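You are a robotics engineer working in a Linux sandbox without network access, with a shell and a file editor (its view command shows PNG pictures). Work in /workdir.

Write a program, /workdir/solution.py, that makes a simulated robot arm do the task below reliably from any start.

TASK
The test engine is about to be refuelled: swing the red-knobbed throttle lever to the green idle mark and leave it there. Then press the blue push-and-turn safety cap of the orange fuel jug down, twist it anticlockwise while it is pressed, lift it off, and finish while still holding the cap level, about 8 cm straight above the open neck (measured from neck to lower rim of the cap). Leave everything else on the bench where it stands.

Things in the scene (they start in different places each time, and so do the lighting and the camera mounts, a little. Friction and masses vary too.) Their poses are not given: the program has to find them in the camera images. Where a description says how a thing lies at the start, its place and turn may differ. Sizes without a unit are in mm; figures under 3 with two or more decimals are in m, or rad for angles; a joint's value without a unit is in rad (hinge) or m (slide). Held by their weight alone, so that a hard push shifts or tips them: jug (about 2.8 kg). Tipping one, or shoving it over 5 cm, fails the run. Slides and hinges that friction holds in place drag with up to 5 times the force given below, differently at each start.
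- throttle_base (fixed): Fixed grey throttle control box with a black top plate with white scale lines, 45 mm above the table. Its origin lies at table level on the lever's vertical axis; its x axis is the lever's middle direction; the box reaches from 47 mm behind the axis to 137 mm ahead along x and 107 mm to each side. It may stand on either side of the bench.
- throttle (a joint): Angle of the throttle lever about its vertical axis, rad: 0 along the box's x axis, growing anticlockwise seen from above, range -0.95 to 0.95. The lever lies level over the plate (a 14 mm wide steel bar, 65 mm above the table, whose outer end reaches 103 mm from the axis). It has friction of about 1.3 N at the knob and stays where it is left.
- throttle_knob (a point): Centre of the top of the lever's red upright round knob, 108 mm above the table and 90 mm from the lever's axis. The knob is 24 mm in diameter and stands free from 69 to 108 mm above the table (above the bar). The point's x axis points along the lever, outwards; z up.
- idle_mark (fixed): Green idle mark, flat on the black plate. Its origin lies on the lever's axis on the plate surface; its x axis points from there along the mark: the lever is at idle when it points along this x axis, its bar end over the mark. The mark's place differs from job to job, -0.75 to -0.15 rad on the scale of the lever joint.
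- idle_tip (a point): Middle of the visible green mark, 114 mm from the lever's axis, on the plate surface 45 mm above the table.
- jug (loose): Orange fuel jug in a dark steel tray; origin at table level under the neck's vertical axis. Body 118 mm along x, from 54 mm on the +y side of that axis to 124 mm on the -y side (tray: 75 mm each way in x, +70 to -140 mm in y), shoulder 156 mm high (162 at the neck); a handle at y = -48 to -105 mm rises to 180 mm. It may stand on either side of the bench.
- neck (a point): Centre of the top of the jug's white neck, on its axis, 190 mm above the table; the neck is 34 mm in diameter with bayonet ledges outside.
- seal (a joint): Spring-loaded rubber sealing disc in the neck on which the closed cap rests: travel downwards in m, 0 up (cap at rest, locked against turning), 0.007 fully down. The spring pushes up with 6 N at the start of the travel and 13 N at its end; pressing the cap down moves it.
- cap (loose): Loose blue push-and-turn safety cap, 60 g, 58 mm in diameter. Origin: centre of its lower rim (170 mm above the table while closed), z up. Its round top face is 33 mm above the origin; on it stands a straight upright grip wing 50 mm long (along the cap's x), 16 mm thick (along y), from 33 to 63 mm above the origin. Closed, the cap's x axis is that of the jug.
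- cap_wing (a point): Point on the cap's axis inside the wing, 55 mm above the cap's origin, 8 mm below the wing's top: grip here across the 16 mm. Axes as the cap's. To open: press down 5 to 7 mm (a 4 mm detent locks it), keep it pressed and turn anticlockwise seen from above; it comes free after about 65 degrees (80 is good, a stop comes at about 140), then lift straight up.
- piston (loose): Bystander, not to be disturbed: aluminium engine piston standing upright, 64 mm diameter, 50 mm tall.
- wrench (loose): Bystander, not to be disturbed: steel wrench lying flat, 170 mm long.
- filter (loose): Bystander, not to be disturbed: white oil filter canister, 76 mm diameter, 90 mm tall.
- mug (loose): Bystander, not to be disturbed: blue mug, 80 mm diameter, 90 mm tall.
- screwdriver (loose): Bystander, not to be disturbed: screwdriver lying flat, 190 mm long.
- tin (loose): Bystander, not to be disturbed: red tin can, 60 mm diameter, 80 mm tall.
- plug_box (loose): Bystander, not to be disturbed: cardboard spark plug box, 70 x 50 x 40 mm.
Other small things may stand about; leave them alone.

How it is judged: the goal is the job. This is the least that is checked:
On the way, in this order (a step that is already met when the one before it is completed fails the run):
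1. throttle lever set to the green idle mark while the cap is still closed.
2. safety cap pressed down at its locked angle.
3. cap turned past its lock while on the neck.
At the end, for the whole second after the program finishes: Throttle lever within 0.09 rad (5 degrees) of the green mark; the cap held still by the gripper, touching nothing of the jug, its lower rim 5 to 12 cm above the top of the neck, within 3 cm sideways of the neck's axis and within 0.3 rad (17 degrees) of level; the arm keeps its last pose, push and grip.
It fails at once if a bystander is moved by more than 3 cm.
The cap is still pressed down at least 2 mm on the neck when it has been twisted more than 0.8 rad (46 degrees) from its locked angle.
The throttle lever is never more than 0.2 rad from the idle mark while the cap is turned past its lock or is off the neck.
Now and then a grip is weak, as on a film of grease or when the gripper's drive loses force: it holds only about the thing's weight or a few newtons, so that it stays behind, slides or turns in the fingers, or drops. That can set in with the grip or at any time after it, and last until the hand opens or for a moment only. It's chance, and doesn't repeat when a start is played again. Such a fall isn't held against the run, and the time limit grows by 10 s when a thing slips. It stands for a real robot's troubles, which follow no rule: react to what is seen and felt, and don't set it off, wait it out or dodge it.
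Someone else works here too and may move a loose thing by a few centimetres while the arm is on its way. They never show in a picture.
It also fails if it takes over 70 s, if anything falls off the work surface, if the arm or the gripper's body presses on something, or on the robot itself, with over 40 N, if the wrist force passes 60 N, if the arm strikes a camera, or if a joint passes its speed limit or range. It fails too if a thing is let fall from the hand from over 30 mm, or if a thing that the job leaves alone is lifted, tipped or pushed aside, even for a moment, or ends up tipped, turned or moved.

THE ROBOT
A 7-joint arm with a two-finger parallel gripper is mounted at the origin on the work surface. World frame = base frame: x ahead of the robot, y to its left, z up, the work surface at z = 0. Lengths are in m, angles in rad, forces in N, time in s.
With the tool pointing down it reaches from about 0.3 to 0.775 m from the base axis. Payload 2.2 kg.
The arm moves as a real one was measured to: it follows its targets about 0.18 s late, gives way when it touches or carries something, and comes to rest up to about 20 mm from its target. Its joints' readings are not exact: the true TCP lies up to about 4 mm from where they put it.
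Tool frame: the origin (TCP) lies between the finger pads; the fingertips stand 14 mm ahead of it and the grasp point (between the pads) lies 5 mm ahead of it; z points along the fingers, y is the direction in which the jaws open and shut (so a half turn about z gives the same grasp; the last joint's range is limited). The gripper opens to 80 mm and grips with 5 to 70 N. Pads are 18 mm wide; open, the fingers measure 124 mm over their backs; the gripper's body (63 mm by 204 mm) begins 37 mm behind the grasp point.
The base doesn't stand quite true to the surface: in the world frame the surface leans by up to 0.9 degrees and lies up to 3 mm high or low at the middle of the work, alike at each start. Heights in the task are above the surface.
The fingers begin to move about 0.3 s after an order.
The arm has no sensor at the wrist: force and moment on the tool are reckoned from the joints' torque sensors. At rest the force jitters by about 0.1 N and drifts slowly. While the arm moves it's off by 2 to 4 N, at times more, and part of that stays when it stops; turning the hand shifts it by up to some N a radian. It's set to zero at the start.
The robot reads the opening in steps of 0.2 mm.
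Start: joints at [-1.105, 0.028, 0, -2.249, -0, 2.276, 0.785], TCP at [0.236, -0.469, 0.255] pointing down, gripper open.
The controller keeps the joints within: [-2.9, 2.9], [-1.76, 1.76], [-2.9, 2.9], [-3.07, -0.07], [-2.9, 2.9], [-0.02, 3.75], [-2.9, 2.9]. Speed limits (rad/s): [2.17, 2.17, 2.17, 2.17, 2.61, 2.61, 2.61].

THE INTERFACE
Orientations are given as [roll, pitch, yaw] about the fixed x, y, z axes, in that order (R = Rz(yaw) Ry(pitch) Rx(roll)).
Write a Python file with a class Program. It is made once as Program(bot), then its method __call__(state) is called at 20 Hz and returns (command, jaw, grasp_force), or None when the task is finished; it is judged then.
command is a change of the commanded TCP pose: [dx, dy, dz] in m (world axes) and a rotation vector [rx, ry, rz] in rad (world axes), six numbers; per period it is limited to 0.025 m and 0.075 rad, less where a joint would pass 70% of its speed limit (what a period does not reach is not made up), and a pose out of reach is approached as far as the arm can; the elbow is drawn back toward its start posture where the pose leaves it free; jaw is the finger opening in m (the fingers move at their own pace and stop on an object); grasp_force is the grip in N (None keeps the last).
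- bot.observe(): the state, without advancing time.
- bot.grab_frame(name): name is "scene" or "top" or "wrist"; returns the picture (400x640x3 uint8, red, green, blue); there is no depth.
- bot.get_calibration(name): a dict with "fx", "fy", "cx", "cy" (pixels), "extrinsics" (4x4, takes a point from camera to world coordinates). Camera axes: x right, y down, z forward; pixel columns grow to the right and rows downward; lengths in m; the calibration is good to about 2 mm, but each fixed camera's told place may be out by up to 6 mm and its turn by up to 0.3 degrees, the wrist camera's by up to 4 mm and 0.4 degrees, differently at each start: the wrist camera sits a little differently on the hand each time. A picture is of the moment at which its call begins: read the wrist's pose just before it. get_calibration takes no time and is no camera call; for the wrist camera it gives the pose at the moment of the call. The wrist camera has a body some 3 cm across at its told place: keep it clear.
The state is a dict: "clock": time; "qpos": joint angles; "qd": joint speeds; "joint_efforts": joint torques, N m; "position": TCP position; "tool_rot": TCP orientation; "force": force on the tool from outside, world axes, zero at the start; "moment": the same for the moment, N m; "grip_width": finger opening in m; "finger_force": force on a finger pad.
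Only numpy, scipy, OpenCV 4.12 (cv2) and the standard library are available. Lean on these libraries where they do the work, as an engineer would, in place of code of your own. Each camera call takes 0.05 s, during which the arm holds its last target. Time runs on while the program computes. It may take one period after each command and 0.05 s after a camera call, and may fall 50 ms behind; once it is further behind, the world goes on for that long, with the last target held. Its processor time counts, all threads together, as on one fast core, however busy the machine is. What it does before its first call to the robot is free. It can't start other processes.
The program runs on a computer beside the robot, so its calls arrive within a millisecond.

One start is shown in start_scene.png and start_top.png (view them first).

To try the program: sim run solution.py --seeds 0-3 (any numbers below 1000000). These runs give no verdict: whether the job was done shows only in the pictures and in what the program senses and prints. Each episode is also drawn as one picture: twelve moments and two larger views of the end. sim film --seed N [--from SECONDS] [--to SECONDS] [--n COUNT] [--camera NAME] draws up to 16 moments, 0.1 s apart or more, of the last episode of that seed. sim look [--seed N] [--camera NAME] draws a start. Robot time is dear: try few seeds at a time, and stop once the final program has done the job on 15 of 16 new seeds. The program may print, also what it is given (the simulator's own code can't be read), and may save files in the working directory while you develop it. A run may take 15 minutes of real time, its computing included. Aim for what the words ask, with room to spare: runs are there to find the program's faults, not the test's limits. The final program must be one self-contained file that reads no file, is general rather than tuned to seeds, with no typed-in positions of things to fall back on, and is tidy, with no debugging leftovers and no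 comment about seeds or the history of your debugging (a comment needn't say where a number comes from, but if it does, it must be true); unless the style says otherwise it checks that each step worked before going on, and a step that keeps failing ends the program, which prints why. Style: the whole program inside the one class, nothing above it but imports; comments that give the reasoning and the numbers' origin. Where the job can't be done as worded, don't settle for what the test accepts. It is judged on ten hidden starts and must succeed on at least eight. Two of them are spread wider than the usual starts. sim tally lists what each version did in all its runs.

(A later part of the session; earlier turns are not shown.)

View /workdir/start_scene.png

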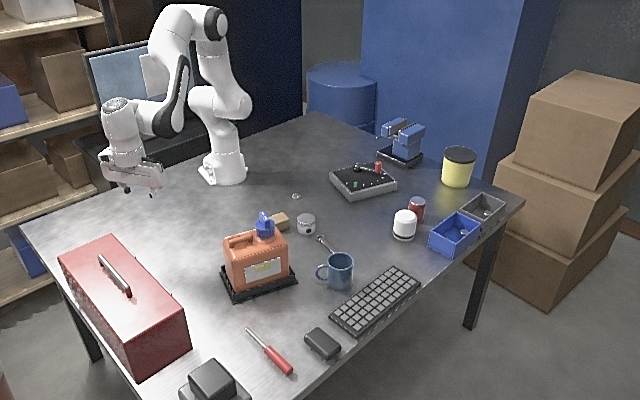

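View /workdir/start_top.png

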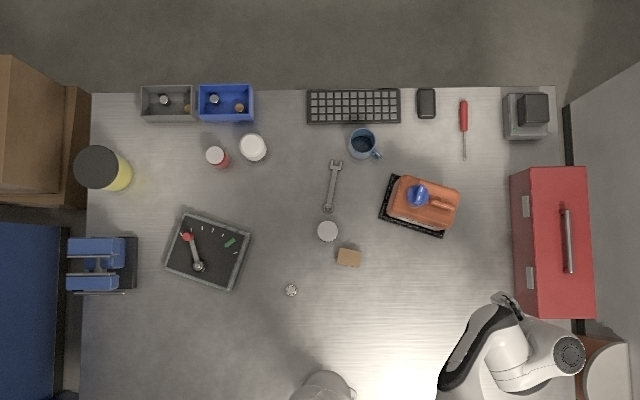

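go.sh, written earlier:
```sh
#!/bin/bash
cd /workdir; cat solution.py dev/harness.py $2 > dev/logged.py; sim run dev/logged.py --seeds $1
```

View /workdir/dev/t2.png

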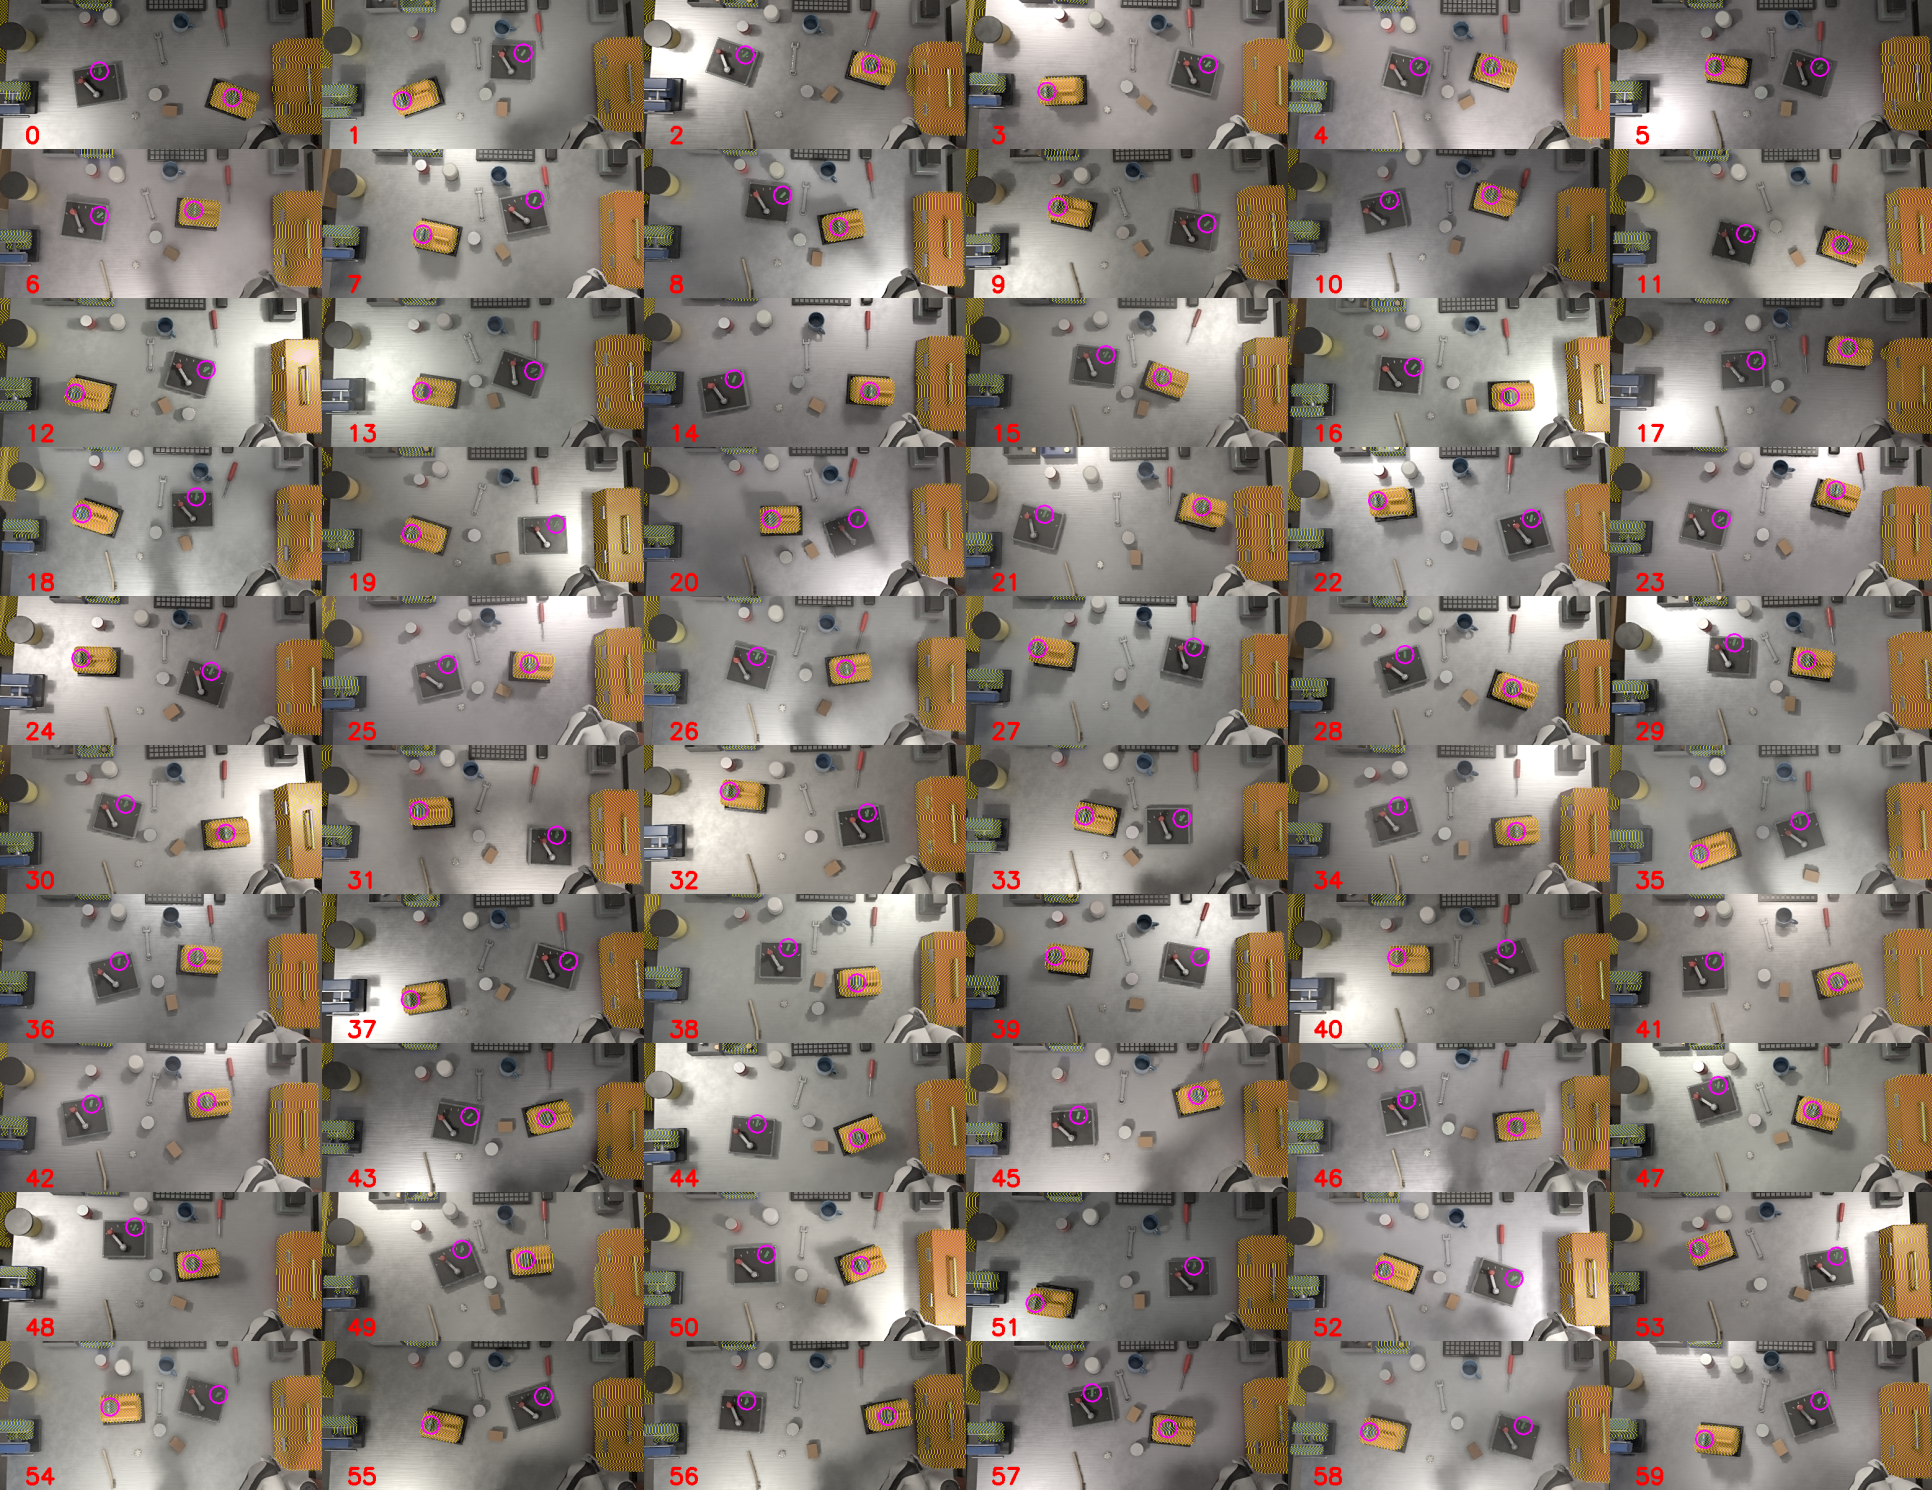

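```bash
cd /workdir; dev/go.sh 33,13,47 | cut -c1-220
```

```text
seed 33: ran (33.47 s, 0.07 s of it while the program computed)
  peaks (forces smoothed over 0.04 s; joint_speed as a share of its limit): {'wrist_N': 21.21, 'joint_speed': 0.57}
  printed:
      2.6 s    offset 0
      7.4 s    fit [-0.2, 4.0, -0.1] [-0.0, 0.0, -0.1, 1.3, 0.5, 1.1] [0.411, -0.2, -0.003, 0.432, -0.684] worst 0.8 n 17
     15.1 s  lever -0.027 rad from the idle mark
     22.5 s    fit [-0.2, 3.7, -0.1] [-0.0, -0.0, -0.2, 1.6, 0.3, 1.1] [0.495, 0.175, 0.231, 0.0, 0.0, -0.189] worst 0.0 n 12
     26.6 s  cap pressed 7.5 mm with 17 N
     31.9 s  holding the cap above the open neck
    shifts [1, 2, 0, 0, 0, 0, 1, 0, 1, 1, 0, 0, 1, 0]
    /workdir/data/run_17992192505.pkl
seed 13: ran (43.85 s)
  peaks (forces smoothed over 0.04 s; joint_speed as a share of its limit): {'wrist_N': 23.72, 'joint_speed': 0.56}
  printed:
      2.6 s    offset 0
      7.8 s    fit [-2.0, 1.1, -0.3] [0.0, -0.2, -0.2, 1.6, 0.7, 0.8] [0.451, -0.163, -0.001, 0.097, -1.081] worst 0.7 n 17
     15.8 s  lever -0.026 rad from the idle mark
     23.5 s    fit [-1.6, 0.7, -0.4] [0.0, -0.2, -0.2, 1.8, -0.0, 0.8] [0.42, 0.249, 0.234, 0.0, 0.0, -0.185] worst 0.3 n 12
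     28.4 s  the grip has gone weak
     31.8 s    fit [-1.7, 0.8, -0.4] [0.0, -0.2, -0.2, 1.8, -0.0, 0.8] [0.421, 0.249, 0.234, 0.0, -0.001, -0.188] worst 0.3 n 8
     32.9 s    fit [-1.6, 0.9, -0.4] [0.0, -0.2, -0.2, 1.8, 0.0, 0.8] [0.421, 0.249, 0.234, 0.0, -0.008, -0.187] worst 0.5 n 12
     37.0 s  cap pressed 7.5 mm with 17 N
     42.4 s  holding the cap above the open neck
    shifts [1, 4, 8, 2, 5, 0, 0, 0, 0, 0, 0, 0, 0, 0, 0, 0, 0]
    /workdir/data/run_17992193097.pkl
seed 47: ran (35.6 s)
  peaks (forces smoothed over 0.04 s; joint_speed as a share of its limit): {'wrist_N': 20.38, 'joint_speed': 0.51}
  printed:
      4.3 s    offset 0
      8.9 s    fit [-0.9, 2.3, -1.0] [0.2, 0.1, -0.2, 1.9, 1.0, 1.2] [0.548, 0.263, -0.008, 0.968, -0.199] worst 0.9 n 17
     17.2 s  lever -0.013 rad from the idle mark
     24.6 s    fit [0.4, 2.6, -0.9] [0.2, 0.1, -0.2, 2.3, 0.4, 1.2] [0.512, -0.191, 0.232, 0.0, 0.0, -0.287] worst 0.3 n 12
     28.7 s  cap pressed 7.6 mm with 18 N
     34.1 s  holding the cap above the open neck
    shifts [0, 3, 0, 0, 0, 0, 0, 0, 0, 0, 0, 0, 0, 0]
    /workdir/data/run_17992192610.pkl
seed 13 drawn, picture: /workdir/pics/film_14_13.png
seed 33 drawn, picture: /workdir/pics/film_14_33.png
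seed 47 drawn, picture: /workdir/pics/film_14_47.png
3 run
```

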